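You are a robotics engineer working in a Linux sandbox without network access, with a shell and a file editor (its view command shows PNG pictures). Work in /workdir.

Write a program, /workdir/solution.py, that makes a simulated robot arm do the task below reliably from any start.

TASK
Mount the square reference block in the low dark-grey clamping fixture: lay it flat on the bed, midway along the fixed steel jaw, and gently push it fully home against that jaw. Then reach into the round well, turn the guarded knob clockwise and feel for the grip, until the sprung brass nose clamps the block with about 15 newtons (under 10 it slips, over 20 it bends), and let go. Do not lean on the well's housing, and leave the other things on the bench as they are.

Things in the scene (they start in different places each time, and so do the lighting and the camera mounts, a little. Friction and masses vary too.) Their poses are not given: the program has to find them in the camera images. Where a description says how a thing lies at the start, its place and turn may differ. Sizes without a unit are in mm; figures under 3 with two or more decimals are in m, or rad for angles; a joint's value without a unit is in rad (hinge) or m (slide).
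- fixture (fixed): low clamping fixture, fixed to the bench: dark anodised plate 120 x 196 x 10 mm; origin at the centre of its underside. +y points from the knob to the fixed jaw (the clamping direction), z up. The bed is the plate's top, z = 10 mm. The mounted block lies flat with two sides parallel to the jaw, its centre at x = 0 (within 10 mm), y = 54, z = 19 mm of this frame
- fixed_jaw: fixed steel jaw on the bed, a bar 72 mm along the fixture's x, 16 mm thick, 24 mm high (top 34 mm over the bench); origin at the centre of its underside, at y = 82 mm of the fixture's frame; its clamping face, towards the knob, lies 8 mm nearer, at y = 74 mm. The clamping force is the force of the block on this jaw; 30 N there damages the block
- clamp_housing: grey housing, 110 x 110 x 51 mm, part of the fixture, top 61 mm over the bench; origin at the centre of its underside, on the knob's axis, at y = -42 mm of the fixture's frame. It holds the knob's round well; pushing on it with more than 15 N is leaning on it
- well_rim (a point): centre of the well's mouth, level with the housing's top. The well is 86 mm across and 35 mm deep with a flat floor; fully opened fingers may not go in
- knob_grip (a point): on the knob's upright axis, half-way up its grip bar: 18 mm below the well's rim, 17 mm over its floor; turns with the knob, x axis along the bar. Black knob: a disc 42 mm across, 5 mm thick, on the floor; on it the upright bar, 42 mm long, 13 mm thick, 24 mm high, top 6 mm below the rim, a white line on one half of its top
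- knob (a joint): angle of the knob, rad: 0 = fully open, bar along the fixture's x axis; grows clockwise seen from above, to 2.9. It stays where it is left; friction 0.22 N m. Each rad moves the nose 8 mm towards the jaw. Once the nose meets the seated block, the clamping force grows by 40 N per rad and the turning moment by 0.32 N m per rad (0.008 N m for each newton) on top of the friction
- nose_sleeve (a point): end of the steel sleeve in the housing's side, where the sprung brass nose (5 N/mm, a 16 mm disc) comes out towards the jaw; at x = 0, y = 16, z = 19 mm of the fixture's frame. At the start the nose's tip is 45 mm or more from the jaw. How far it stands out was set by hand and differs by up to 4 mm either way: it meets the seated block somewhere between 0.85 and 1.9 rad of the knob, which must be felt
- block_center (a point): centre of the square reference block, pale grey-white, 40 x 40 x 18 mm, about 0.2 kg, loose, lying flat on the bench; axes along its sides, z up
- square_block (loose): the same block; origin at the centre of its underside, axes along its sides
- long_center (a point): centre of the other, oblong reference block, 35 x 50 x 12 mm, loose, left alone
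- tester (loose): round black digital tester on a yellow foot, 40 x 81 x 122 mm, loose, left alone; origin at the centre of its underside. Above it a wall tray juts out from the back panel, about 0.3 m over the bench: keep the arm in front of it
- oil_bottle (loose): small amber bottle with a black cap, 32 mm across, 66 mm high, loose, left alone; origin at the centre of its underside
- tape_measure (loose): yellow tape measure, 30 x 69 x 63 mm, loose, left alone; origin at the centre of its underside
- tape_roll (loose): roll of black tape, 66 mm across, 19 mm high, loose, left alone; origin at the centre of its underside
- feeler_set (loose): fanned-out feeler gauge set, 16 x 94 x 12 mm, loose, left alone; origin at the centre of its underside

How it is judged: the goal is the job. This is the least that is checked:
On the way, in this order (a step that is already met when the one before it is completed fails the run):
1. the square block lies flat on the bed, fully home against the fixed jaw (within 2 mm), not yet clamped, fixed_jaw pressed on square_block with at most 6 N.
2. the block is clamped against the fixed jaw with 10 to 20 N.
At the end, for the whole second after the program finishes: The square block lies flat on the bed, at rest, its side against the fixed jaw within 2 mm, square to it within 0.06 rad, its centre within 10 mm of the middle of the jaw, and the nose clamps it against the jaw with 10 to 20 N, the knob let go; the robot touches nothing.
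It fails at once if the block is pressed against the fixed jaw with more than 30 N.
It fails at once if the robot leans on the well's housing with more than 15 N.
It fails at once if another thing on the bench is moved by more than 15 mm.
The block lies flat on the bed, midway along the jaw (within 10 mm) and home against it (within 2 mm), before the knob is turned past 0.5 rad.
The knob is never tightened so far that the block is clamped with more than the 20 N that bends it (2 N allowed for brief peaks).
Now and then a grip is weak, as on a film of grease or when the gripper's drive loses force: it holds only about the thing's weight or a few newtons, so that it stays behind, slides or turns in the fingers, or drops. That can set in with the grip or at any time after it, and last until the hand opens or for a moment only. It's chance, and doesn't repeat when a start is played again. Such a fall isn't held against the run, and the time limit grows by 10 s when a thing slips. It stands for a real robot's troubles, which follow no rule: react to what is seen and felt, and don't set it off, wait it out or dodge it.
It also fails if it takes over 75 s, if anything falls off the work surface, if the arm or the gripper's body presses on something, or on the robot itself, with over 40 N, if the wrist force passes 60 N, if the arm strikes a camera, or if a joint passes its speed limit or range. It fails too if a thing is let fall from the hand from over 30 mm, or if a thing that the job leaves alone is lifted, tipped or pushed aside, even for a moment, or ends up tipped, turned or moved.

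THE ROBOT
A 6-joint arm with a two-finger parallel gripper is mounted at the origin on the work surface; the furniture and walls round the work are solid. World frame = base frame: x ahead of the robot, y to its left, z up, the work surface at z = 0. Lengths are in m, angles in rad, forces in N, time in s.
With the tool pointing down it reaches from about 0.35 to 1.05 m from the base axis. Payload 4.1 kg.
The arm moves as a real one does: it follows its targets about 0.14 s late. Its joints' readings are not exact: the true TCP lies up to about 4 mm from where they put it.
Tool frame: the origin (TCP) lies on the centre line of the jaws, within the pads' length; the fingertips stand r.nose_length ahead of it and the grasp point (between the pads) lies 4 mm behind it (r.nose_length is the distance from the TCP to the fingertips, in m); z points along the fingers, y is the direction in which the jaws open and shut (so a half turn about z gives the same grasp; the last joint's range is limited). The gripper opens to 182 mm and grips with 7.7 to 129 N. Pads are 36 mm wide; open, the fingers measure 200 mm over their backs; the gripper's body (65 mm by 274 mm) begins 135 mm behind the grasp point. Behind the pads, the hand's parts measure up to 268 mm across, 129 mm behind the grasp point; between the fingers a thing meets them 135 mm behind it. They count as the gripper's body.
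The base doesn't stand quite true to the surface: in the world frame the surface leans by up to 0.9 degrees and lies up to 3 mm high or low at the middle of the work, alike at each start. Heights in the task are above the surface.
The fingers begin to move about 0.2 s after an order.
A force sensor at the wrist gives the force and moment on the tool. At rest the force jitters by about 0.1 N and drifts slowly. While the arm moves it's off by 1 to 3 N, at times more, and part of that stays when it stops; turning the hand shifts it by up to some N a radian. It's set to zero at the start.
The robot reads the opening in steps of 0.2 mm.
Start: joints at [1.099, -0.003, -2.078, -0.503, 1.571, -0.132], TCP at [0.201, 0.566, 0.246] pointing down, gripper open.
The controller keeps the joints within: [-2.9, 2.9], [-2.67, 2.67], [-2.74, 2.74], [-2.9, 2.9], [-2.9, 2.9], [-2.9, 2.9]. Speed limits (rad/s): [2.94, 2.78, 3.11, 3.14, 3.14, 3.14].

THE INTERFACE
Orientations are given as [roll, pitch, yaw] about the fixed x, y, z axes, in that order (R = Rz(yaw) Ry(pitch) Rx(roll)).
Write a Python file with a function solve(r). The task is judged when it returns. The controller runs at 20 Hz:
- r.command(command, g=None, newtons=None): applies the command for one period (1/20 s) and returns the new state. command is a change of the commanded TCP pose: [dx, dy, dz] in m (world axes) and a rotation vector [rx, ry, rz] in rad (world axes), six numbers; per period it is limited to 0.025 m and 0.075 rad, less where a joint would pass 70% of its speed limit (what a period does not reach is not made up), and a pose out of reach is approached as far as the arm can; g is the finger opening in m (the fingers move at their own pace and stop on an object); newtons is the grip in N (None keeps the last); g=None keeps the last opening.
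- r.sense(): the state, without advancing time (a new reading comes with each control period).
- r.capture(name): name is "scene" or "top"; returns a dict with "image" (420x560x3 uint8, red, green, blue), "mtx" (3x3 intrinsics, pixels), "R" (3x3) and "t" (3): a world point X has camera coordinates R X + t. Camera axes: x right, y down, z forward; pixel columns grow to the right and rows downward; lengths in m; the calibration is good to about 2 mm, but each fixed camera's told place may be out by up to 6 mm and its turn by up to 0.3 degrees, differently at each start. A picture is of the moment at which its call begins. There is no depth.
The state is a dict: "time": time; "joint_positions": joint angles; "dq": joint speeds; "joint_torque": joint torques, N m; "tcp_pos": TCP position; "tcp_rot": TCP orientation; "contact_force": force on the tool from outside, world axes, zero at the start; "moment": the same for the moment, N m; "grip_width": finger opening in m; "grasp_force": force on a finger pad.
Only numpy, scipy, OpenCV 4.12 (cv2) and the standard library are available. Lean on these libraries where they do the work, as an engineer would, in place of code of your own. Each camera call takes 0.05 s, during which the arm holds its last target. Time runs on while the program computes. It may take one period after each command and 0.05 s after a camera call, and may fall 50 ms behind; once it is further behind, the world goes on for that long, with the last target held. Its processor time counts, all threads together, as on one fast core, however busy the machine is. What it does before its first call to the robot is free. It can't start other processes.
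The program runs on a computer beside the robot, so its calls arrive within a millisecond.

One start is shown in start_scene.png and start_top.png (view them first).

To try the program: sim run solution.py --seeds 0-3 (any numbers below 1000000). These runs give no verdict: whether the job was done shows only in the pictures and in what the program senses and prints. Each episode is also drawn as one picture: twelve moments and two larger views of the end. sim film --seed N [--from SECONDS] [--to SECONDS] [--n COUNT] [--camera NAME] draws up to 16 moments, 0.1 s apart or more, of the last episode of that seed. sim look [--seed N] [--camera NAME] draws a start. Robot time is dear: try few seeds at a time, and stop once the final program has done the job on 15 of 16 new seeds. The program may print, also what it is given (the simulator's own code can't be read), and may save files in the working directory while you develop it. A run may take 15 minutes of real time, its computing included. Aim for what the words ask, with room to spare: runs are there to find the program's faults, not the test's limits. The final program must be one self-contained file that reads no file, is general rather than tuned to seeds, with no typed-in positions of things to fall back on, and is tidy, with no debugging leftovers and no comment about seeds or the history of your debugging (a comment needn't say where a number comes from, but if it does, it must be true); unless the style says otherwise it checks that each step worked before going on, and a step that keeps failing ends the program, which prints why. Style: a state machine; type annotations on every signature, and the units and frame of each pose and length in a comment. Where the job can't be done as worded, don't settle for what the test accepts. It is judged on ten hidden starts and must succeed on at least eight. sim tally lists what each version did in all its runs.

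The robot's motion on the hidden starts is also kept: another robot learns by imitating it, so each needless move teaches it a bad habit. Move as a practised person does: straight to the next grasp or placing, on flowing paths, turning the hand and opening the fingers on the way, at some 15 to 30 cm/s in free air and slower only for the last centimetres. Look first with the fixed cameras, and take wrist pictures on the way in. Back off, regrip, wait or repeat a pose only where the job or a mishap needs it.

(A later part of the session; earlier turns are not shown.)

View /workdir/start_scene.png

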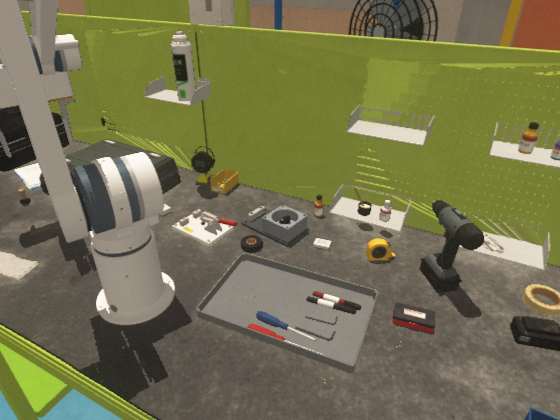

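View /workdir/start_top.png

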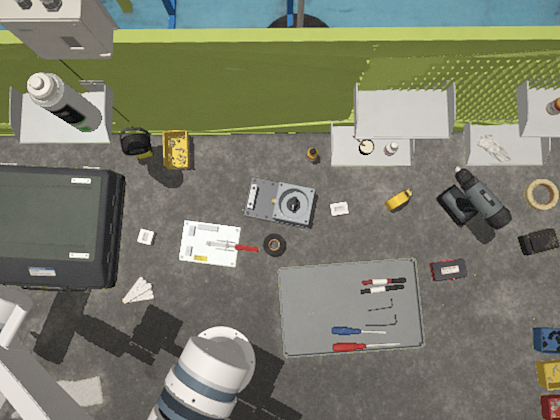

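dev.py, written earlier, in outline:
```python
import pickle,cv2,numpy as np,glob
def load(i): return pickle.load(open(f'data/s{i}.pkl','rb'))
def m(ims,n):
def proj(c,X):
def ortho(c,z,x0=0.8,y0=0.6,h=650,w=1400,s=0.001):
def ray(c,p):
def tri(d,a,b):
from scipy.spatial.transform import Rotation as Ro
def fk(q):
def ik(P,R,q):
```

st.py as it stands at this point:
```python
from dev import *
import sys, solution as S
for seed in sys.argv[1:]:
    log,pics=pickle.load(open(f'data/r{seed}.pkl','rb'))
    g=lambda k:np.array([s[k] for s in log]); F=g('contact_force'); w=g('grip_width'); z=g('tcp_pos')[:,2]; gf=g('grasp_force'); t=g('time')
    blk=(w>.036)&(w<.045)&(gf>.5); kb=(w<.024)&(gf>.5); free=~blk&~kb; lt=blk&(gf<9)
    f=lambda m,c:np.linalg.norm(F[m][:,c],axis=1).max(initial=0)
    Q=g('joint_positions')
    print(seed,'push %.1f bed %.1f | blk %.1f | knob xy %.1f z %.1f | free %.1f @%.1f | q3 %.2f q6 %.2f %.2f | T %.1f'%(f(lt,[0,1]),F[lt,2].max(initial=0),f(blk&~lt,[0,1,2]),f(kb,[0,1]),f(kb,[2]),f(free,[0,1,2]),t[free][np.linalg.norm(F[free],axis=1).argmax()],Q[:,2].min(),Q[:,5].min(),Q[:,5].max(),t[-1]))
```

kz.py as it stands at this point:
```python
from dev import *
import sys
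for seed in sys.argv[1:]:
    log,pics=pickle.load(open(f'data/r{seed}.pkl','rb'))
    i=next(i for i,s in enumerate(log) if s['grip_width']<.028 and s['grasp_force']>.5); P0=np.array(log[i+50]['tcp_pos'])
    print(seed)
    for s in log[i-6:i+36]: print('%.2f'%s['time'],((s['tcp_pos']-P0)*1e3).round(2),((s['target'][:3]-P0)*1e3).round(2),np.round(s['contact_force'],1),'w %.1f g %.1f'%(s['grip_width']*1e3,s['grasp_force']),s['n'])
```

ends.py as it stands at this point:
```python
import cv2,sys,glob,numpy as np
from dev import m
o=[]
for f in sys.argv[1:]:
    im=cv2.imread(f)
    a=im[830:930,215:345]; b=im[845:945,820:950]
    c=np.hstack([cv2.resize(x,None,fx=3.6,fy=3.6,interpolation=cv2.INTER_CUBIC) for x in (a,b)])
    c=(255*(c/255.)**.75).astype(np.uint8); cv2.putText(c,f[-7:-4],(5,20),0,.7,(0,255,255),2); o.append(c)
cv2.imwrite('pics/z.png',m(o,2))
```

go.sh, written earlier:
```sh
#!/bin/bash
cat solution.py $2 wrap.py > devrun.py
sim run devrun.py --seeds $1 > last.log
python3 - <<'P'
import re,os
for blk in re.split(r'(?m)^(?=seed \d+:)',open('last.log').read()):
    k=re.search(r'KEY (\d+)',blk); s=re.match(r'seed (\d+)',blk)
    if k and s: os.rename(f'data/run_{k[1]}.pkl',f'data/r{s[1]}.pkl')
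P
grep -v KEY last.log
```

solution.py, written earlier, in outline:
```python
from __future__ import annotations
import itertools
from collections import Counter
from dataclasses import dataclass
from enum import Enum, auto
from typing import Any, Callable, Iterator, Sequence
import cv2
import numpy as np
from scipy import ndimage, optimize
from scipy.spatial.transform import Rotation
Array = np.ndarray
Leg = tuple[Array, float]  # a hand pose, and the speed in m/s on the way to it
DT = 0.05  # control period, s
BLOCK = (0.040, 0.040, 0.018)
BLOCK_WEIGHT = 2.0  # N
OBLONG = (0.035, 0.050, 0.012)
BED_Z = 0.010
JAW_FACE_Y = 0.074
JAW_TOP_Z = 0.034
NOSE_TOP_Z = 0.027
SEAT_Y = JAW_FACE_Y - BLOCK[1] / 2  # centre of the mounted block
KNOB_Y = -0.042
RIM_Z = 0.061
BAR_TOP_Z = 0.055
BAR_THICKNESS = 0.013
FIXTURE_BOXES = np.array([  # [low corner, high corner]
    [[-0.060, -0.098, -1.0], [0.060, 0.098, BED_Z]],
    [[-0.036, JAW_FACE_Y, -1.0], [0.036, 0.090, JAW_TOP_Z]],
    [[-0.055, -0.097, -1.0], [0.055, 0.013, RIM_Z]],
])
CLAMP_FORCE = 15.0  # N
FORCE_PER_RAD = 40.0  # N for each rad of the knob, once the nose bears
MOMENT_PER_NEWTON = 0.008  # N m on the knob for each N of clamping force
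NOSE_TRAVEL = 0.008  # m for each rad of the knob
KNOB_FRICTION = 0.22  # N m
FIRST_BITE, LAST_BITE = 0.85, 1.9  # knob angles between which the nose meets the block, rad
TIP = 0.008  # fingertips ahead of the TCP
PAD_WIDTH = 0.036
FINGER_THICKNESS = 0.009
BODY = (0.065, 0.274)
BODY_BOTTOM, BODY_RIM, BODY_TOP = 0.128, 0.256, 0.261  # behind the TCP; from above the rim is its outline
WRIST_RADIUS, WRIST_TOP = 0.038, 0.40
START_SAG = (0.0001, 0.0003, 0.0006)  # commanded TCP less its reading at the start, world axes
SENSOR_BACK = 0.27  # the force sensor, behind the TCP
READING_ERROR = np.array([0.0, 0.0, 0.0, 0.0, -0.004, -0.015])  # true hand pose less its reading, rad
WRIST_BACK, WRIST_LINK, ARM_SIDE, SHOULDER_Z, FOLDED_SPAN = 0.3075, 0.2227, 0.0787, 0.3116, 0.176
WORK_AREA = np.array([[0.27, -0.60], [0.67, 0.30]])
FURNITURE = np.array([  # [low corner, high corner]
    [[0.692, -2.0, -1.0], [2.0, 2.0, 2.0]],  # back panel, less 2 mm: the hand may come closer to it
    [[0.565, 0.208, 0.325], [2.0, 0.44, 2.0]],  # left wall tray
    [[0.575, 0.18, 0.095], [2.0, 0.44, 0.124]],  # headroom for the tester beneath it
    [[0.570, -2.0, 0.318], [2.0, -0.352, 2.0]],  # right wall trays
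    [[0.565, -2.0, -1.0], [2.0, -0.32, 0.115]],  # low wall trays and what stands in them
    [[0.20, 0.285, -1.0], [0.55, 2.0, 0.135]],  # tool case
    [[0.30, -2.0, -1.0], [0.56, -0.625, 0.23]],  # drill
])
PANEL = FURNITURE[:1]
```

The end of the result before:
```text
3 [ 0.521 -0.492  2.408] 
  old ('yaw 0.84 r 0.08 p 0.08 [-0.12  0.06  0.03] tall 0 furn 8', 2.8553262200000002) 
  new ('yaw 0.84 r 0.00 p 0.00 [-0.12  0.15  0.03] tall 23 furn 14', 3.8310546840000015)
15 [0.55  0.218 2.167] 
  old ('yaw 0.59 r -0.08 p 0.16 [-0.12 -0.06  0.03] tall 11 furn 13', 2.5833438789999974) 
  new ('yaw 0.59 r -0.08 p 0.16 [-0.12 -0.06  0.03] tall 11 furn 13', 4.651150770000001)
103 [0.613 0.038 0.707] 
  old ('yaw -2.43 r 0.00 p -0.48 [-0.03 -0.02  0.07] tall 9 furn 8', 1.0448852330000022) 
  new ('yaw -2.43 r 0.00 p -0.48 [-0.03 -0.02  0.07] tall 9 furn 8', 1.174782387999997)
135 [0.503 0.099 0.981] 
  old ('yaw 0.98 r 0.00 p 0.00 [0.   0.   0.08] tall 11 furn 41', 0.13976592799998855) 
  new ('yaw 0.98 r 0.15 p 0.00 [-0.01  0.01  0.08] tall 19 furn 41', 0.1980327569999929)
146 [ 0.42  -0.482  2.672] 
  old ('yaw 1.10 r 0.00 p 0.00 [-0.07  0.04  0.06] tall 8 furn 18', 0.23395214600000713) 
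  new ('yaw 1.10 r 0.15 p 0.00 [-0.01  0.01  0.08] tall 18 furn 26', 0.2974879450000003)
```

```bash
cd /workdir && export OMP_NUM_THREADS=1 OPENBLAS_NUM_THREADS=1 && cat > mc2.py <<'E'
from dev import *
import solution as S, sol_v21 as O, sys
start=np.array([.2,.565,.246,0,0,1.23]); z=np.zeros(6); rng=np.random.default_rng(int(sys.argv[1]))
fs=sorted(glob.glob('data/s*.pkl'))[int(sys.argv[1])::4]; n=0
for f in fs:
    pic=S.Picture(pickle.load(open(f,'rb'))['top']); fx=S.find_fixture(pic)
    k=0
    while k<3:
        b=np.array([rng.uniform(.40,.54),rng.uniform(-.50,-.38) if k<2 else rng.uniform(.08,.24),rng.uniform(0,1.57)])
        room,tall=S.free_room(pic,b)
        if pic.sample(S.place(b,S.outline(S.rectangle(0,0,.04,.04,.018),3)),S.free_room(pic,b+[.15,0,0])[1]).min()<.025: continue
        k+=1; n+=1
        try: g=S.plan_grasp(pic,fx,S.Block(b,0.),start,z)
        except Exception as e: print(f,b.round(3),'FAIL'); continue
        poses=S.glide(start,g.way_in); low=S.swept(poses,S.finger_points(S.BLOCK_OPENING,(0,.03,.06))); t=pic.sample(low[low[:,2]<.072],tall).min(); fg=S.furniture_gap(poses,z)
        if t<.012 or fg<.006: print(f,b.round(3),'tall %.0f furn %.0f'%(t*1e3,fg*1e3),g.roll,round(g.pitch,2))
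print('n',n)
E
for i in 0 1 2 3; do timeout 900 python3 mc2.py $i > /tmp/mc$i.log 2>&1 & done; wait; cat /tmp/mc?.log
```

```text
data/s116.pkl [ 0.515 -0.442  0.365] tall 12 furn 17 0.15 0.08
data/s127.pkl [ 0.467 -0.402  0.946] tall 7 furn 15 0.08 0.0
data/s127.pkl [ 0.492 -0.39   0.102] tall 10 furn 11 0.0 -0.32
n 48
data/s1.pkl [ 0.533 -0.463  0.665] tall 32 furn 2 0.15 -0.08
data/s102.pkl [ 0.535 -0.413  0.85 ] FAIL
data/s113.pkl [ 0.498 -0.485  0.591] tall 5 furn 16 0.15 0.08
data/s120.pkl [ 0.508 -0.437  0.234] tall 17 furn 6 0.0 -0.4
data/s146.pkl [ 0.5   -0.467  0.211] tall 3 furn 22 0.15 0.0
n 48
data/s118.pkl [ 0.414 -0.446  0.767] tall 6 furn 36 0.15 0.0
data/s125.pkl [ 0.537 -0.446  0.5  ] FAIL
data/s129.pkl [ 0.535 -0.493  0.328] tall 25 furn 2 0.08 0.0
data/s143.pkl [ 0.466 -0.429  0.984] tall 12 furn 12 0.15 0.0
data/s147.pkl [ 0.536 -0.468  0.407] FAIL
data/s4.pkl [ 0.533 -0.482  0.813] FAIL
n 48
data/s126.pkl [ 0.508 -0.453  0.031] tall 8 furn 28 0.15 0.0
n 48
```

```bash
cd /workdir && awk 'length>120' solution.py; sim run solution.py --seeds 3 | grep -v -e printed: -e drawn; sim tally | tail -1
```

```text
seed 3: ran (21.5 s, 0.85 s of it while the program computed)
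  peaks (forces smoothed over 0.04 s; joint_speed as a share of its limit): {'wrist_N': 12.46, 'joint_speed': 0.36}
    Clamped with about 14.4 N, by feel
1 run
version 22, solution.py as it stands: 1 runs, on seeds 3; peak wrist force 12 N, highest fall 0 mm, largest shift of a thing to be left alone 0 mm
```

```bash
cd /workdir && sim run solution.py --seeds 300-307 | grep -v -e printed: -e drawn; sim tally | tail -1
```

```text
seed 300: ran (19.09 s, 0.34 s of it while the program computed)
  peaks (forces smoothed over 0.04 s; joint_speed as a share of its limit): {'wrist_N': 25.91, 'joint_speed': 0.36}
    Clamped with about 14.5 N, by feel
seed 301: ran (19.76 s, 0.41 s of it while the program computed)
  peaks (forces smoothed over 0.04 s; joint_speed as a share of its limit): {'wrist_N': 43.44, 'joint_speed': 0.38}
    Clamped with about 14.4 N, by feel
seed 302: ran (18.02 s, 0.28 s of it while the program computed)
  peaks (forces smoothed over 0.04 s; joint_speed as a share of its limit): {'wrist_N': 22.24, 'joint_speed': 0.36}
    Clamped with about 14.6 N, by feel
seed 303: ran (18.68 s, 0.33 s of it while the program computed)
  peaks (forces smoothed over 0.04 s; joint_speed as a share of its limit): {'wrist_N': 22.02, 'joint_speed': 0.36}
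    Clamped with about 14.4 N, by feel
seed 304: ran (16.93 s, 0.23 s of it while the program computed)
  peaks (forces smoothed over 0.04 s; joint_speed as a share of its limit): {'wrist_N': 22.8, 'joint_speed': 0.36}
    Clamped with about 14.6 N, by feel
seed 305: ran (24.08 s, 0.43 s of it while the program computed)
  peaks (forces smoothed over 0.04 s; joint_speed as a share of its limit): {'wrist_N': 26.54, 'joint_speed': 0.36}
    5.8 s: the block slipped out of the fingers
    12.9 s: the block has slid or turned in the fingers; pressing it flat
    Clamped with about 14.5 N, by feel
seed 306: ran (20.08 s, 0.33 s of it while the program computed)
  peaks (forces smoothed over 0.04 s; joint_speed as a share of its limit): {'wrist_N': 20.49, 'joint_speed': 0.37}
    Clamped with about 14.4 N, by feel
seed 307: ran (18.49 s, 0.29 s of it while the program computed)
  peaks (forces smoothed over 0.04 s; joint_speed as a share of its limit): {'wrist_N': 28.34, 'joint_speed': 0.36}
    8.7 s: the block has slid or turned in the fingers; pressing it flat
    Clamped with about 14.5 N, by feel
8 run
version 22, solution.py as it stands: 9 runs, on seeds 3,300-307; peak wrist force 43 N, highest fall 0 mm, largest shift of a thing to be left alone 0 mm
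```

```bash
cd /workdir && export OMP_NUM_THREADS=1 OPENBLAS_NUM_THREADS=1 && ./go.sh 301 | grep -v -e drawn -e printed; python3 st.py 301; python3 kz.py 301 | head -30
```

```bash
cd /workdir && sim run solution.py --seeds 308-315 | grep -v -e printed: -e drawn; sim tally | tail -3
```

```text
seed 301: ran (19.74 s, 0.29 s of it while the program computed)
  peaks (forces smoothed over 0.04 s; joint_speed as a share of its limit): {'wrist_N': 44.81, 'joint_speed': 0.38}
    LOOK 0.0
    Fixture(flat=array([ 0.506 , -0.1864,  0.265 ]), knob=0.12092679023213637, gap=0.048279693771937485) Block(flat=array([ 0.4038, -0.4427,  2.6953]), base=0.0) 1.1245032772289498 0.08 0.0
    PICK 0.05
    sight 4.44 [-2.7763 -9.7754] [-2.7763 -9.7754]
    sight 4.74 [ 0.3924 -0.4539] [ -2.3839 -10.2293]
    pick err [-0.1632  2.7195 -1.2863  4.1063  0.5201  1.4989] 0.040425
    LAY_DOWN 5.74
    sight 7.69 [0.1753 0.7903] [-2.2086 -9.439 ]
    bed at [ 1.1891 -2.4757 -0.321   0.6326 -0.3516  1.2226] [-0.7846  0.2124  1.314 ] 0.040656
    PUSH_HOME 9.64
    jaw at -0.7098232854837409 [-0.0911 -5.3416 -3.1377] 0.040656
    TAKE_KNOB 10.64
    sight 12.69 [-0.0363  0.3214] [-2.2449 -9.1176]
    knob [ 0.517  -0.2269  0.0478 -0.     -0.04    0.144 ] [ 1.423  -1.1511  1.6219 -1.1594 -2.2461 -3.9575] [-8.5563 14.784   7.2397] 0.017094
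    TIGHTEN 14.49
    bite 1.1700000000000004 gap says 1.1558885117243216
    Clamped with about 14.6 N, by feel
    LET_GO 17.29
1 run
301 push 11.4 bed 13.6 | blk 3.9 | knob xy 38.1 z 32.0 | free 2.8 @0.6 | q3 -2.55 q6 -2.30 0.72 | T 18.3
301
13.39 [-0.58 -1.83  3.61] [-0.7  -0.23 -0.61] [ 0.3  0.1 -0.2] w 30.0 g 0.0 7.7
13.44 [-0.2  -2.06  1.92] [-0.67 -0.23 -1.32] [0.5 0.7 0.3] w 30.0 g 0.0 7.7
13.49 [ 0.16 -2.25  0.8 ] [-0.66 -0.23 -1.62] [0.1 0.3 0.1] w 30.0 g 0.0 7.7
13.54 [ 0.34 -2.36  0.05] [-0.65 -0.23 -1.69] [-0.1  0.1  0. ] w 30.0 g 0.0 7.7
13.59 [ 0.57 -2.48 -0.19] [-0.65 -0.23 -1.7 ] [0.1 0.  0.2] w 30.0 g 0.0 7.7
13.64 [ 0.77 -2.63 -0.08] [-0.65 -0.23 -1.7 ] [-0.1  0.   0.1] w 24.5 g 0.0 7.7
13.69 [ 0.85 -2.31 -0.12] [-0.65 -0.23 -1.7 ] [-8.5 19.2 10.8] w 18.9 g 8.2 7.7
13.74 [ 0.84 -2.39 -0.11] [-0.65 -0.23 -1.7 ] [-7.5 14.4  8.9] w 19.2 g 7.7 7.7
13.79 [ 0.85 -2.4  -0.1 ] [ 0.28  1.46 -0.14] [-6.9 13.   8.1] w 19.2 g 7.5 7.7
13.84 [ 0.87 -2.37 -0.1 ] [ 0.29  1.45 -0.12] [-7.1 13.8  8.5] w 19.2 g 7.6 7.7
13.89 [ 0.85 -2.34 -0.13] [ 0.31  1.48 -0.12] [-8.1 14.5  9.2] w 19.2 g 7.7 7.7
13.94 [ 0.87 -2.34 -0.08] [ 0.29  1.5  -0.15] [-8.  14.9  9.1] w 18.9 g 7.8 7.7
13.99 [ 0.83 -2.3  -0.14] [ 0.33  1.4  -0.1 ] [-8.3 14.7  9.2] w 18.9 g 7.8 7.7
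14.04 [ 0.83 -2.38 -0.13] [ 0.29  1.43 -0.16] [-8.4 14.6  9.2] w 18.9 g 7.7 7.7
14.09 [ 0.86 -2.36 -0.1 ] [ 0.29  1.35 -0.15] [-8.1 14.7  9.2] w 18.9 g 7.7 7.7
14.14 [ 0.83 -2.37 -0.13] [ 0.32  1.37 -0.12] [-8.2 14.7  9.7] w 18.9 g 7.7 7.7
14.19 [ 0.83 -2.33 -0.15] [ 0.29  1.36 -0.15] [-8.2 14.8  9. ] w 18.9 g 7.7 7.7
14.24 [ 0.82 -2.33 -0.13] [ 0.28  1.4  -0.17] [-7.9 14.8  9.4] w 18.9 g 7.7 7.7
14.29 [ 0.8  -2.23 -0.15] [ 0.28  1.4  -0.15] [-6.1 15.2 11.8] w 18.9 g 7.8 7.7
14.34 [ 0.74 -2.18 -0.06] [ 0.26  1.51 -0.17] [-3.4 15.3  6.7] w 18.7 g 7.7 7.7
14.39 [ 0.7  -2.04 -0.04] [ 0.22  1.44 -0.08] [-2.6 15.2  4.2] w 18.2 g 7.7 7.7
14.44 [ 0.73 -1.62 -0.1 ] [ 0.21  1.35 -0.06] [-6.4 15.6  6.4] w 17.6 g 7.8 7.7
14.49 [ 0.77 -1.38 -0.08] [ 0.29  1.43 -0.12] [-8.6 14.8  7.2] w 17.1 g 7.7 7.7
14.54 [ 0.72 -0.35 -0.29] [ 0.23  1.01 -0.09] [-23.8  28.4  32. ] w 14.3 g 15.9 16.0
14.59 [ 0.6  -0.09 -0.28] [-0.37  1.52  0.16] [-22.5  30.8  26.4] w 13.6 g 16.4 16.0
14.64 [ 0.56  0.01 -0.16] [-0.79  2.03  0.27] [-18.7  30.3  22.7] w 13.4 g 16.2 16.0
14.69 [ 0.41  0.27 -0.17] [-0.95  2.4   0.34] [-13.2  26.4  16.1] w 12.9 g 16.3 16.0
14.74 [ 0.23  0.34 -0.08] [-0.92  2.61  0.3 ] [-3.2 20.6  3. ] w 12.9 g 16.0 16.0
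14.79 [ 0.21  0.4  -0.01] [-0.58  2.56  0.19] [ 2.1 17.  -4.9] w 12.9 g 16.0 16.0
```

```text
seed 308: ran (18.97 s, 0.37 s of it while the program computed)
  peaks (forces smoothed over 0.04 s; joint_speed as a share of its limit): {'wrist_N': 26.23, 'joint_speed': 0.36}
    Clamped with about 14.5 N, by feel
seed 309: ran (18.3 s, 0.45 s of it while the program computed)
  peaks (forces smoothed over 0.04 s; joint_speed as a share of its limit): {'wrist_N': 22.0, 'joint_speed': 0.36}
    Clamped with about 14.5 N, by feel
seed 310: ran (16.64 s, 0.29 s of it while the program computed)
  peaks (forces smoothed over 0.04 s; joint_speed as a share of its limit): {'wrist_N': 24.43, 'joint_speed': 0.58}
    Clamped with about 14.5 N, by feel
seed 311: ran (17.97 s, 0.33 s of it while the program computed)
  peaks (forces smoothed over 0.04 s; joint_speed as a share of its limit): {'wrist_N': 22.7, 'joint_speed': 0.36}
    Clamped with about 14.5 N, by feel
seed 312: ran (18.55 s, 0.35 s of it while the program computed)
  peaks (forces smoothed over 0.04 s; joint_speed as a share of its limit): {'wrist_N': 18.06, 'joint_speed': 0.36}
    Clamped with about 14.6 N, by feel
seed 313: ran (22.83 s, 0.63 s of it while the program computed)
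  peaks (forces smoothed over 0.04 s; joint_speed as a share of its limit): {'wrist_N': 20.2, 'joint_speed': 0.36}
    5.9 s: the block slipped out of the fingers
    Clamped with about 14.5 N, by feel
seed 314: ran (18.09 s, 0.39 s of it while the program computed)
  peaks (forces smoothed over 0.04 s; joint_speed as a share of its limit): {'wrist_N': 20.88, 'joint_speed': 0.37}
    6.6 s: the block has slid or turned in the fingers; pressing it flat
    Clamped with about 14.7 N, by feel
seed 315: ran (17.14 s, 0.34 s of it while the program computed)
  peaks (forces smoothed over 0.04 s; joint_speed as a share of its limit): {'wrist_N': 32.96, 'joint_speed': 0.48}
    Clamped with about 14.6 N, by feel
8 run
version 21, solution.py: 17 runs, on seeds 3,200-215; peak wrist force 34 N, highest fall 0 mm, largest shift of a thing to be left alone 60 mm
version 22, solution.py as it stands: 17 runs, on seeds 3,300-315; peak wrist force 43 N, highest fall 1 mm, largest shift of a thing to be left alone 0 mm
version 23, devrun.py: 1 runs, on seeds 301; peak wrist force 45 N, highest fall 0 mm, largest shift of a thing to be left alone 0 mm
```

```bash
cd /workdir && F=$(for s in $(seq 300 315); do ls -tr pics/film_*_$s.png | head -1; done); python3 ends.py $(echo $F | cut -d' ' -f1-8); cp pics/z.png pics/z1.png; python3 ends.py $(echo $F | cut -d' ' -f9-16); grep -c DEV solution.py; python3 - <<'E'
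import re
L=[float(x) for x in re.findall(r'seat lean ([\d.]+)',open('/workdir/o4.log').read())]; print(len(L),sum(l>.155 for l in L))
E
```

View /workdir/pics/z1.png

View /workdir/pics/z.png

```text
0
64 14
```

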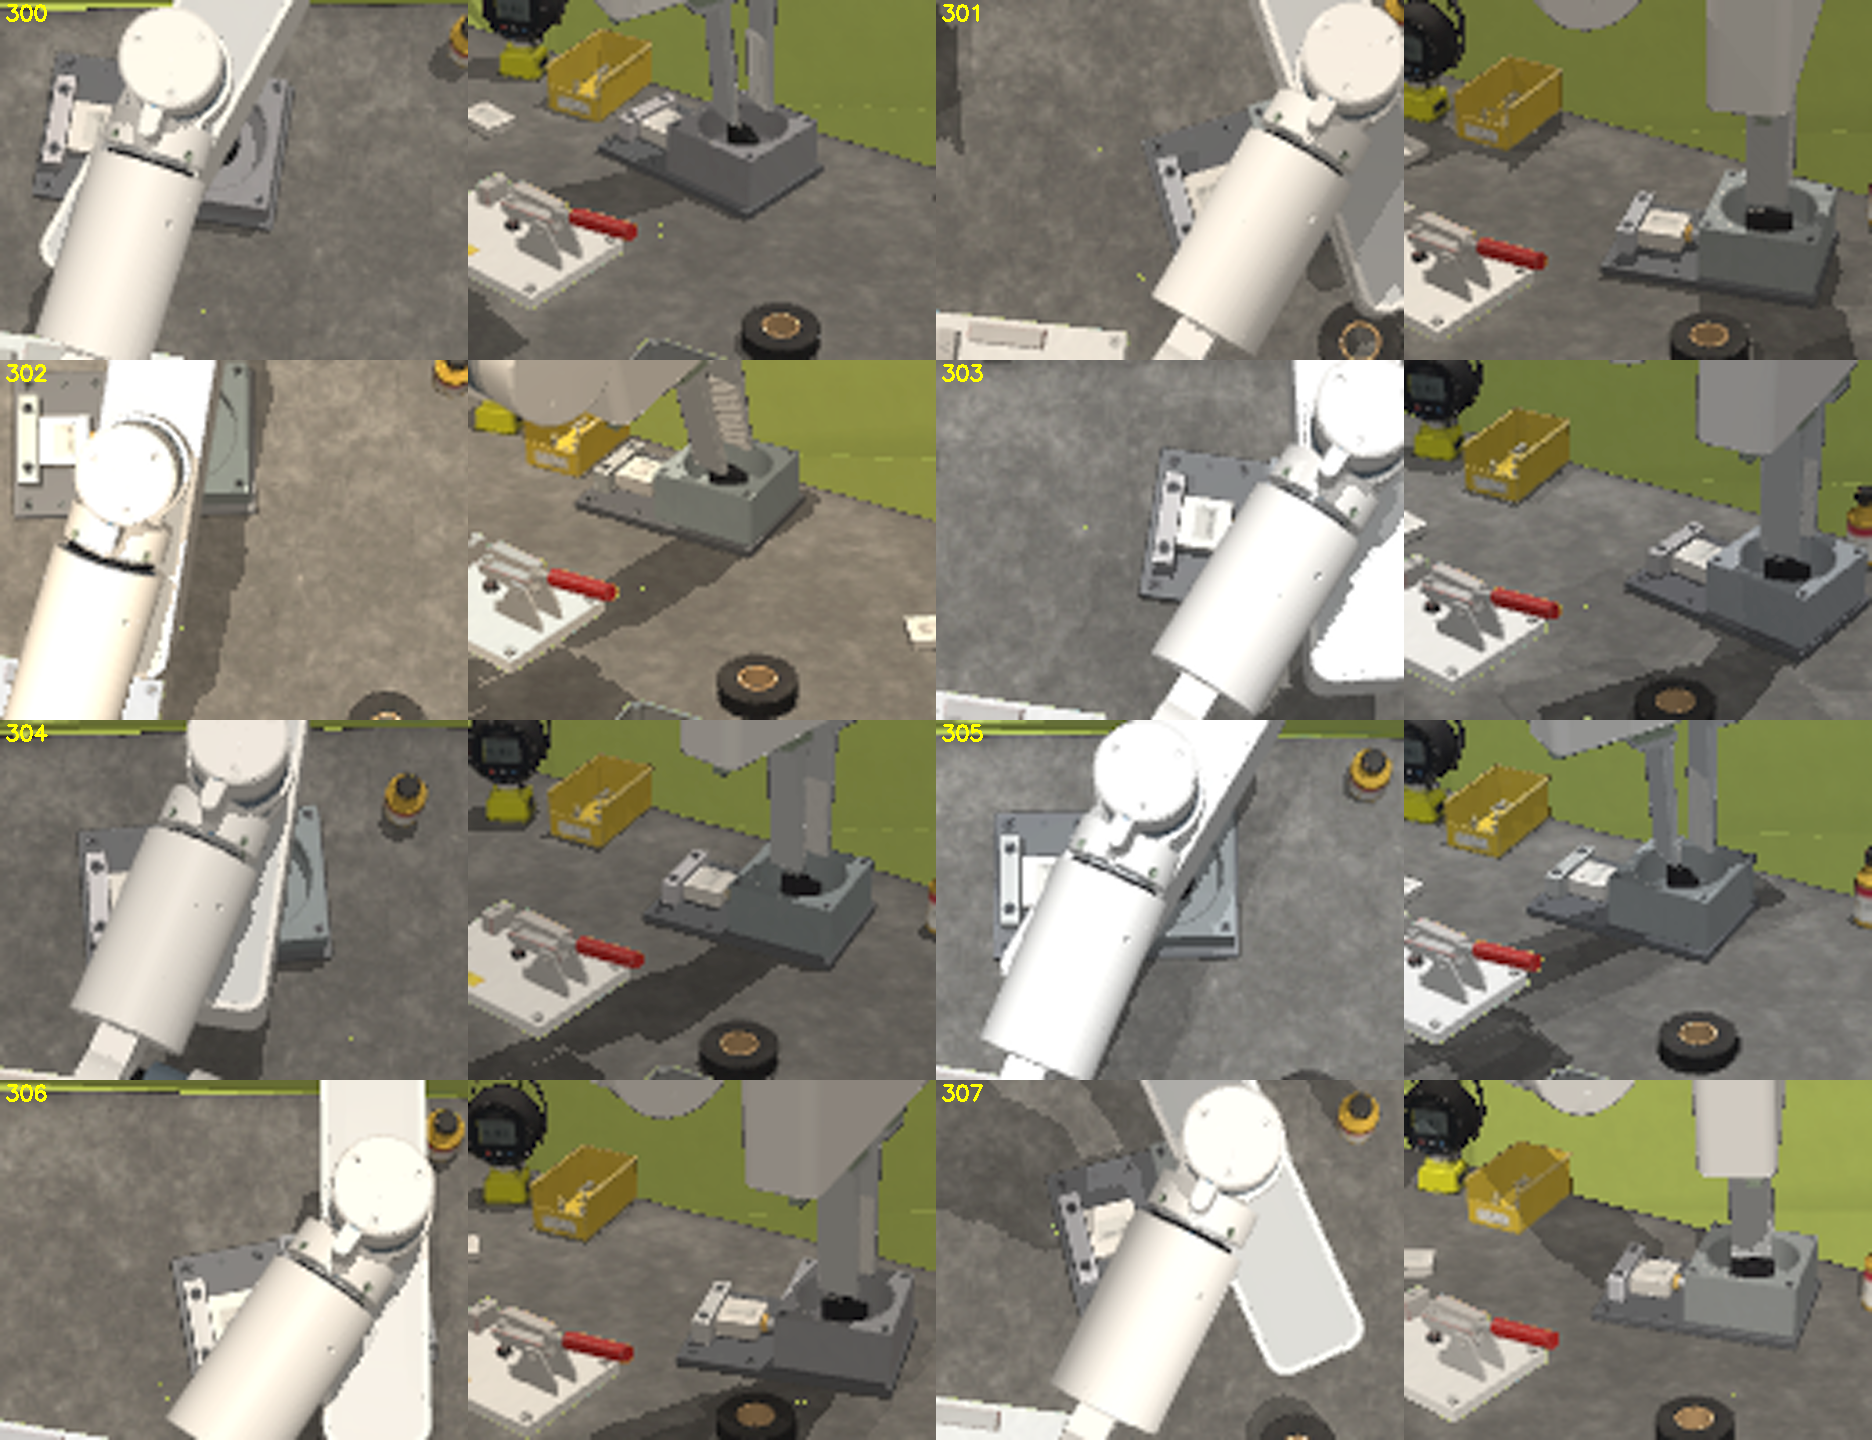

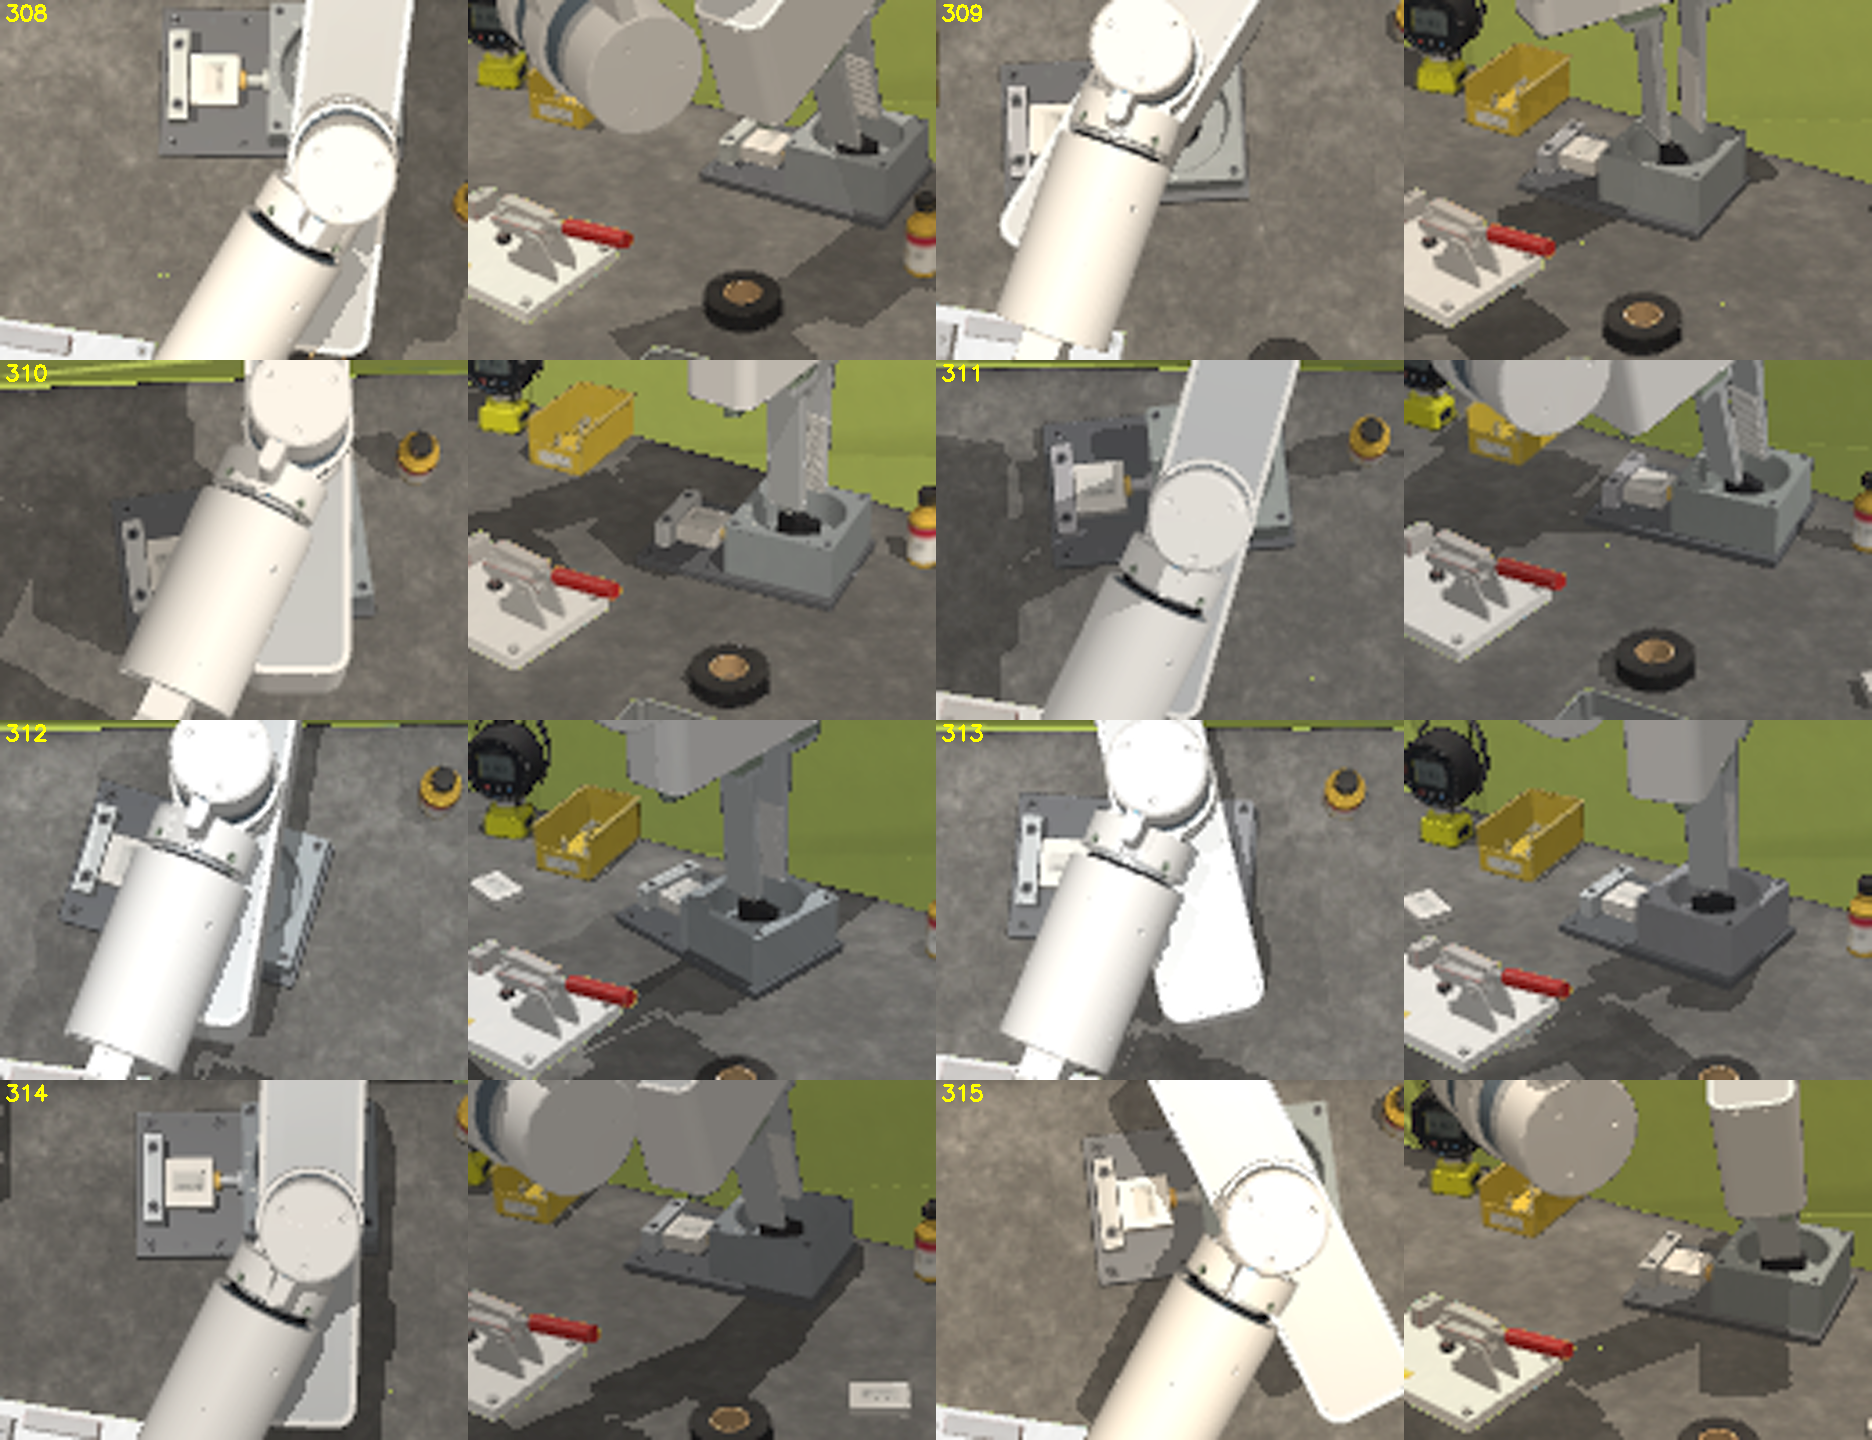

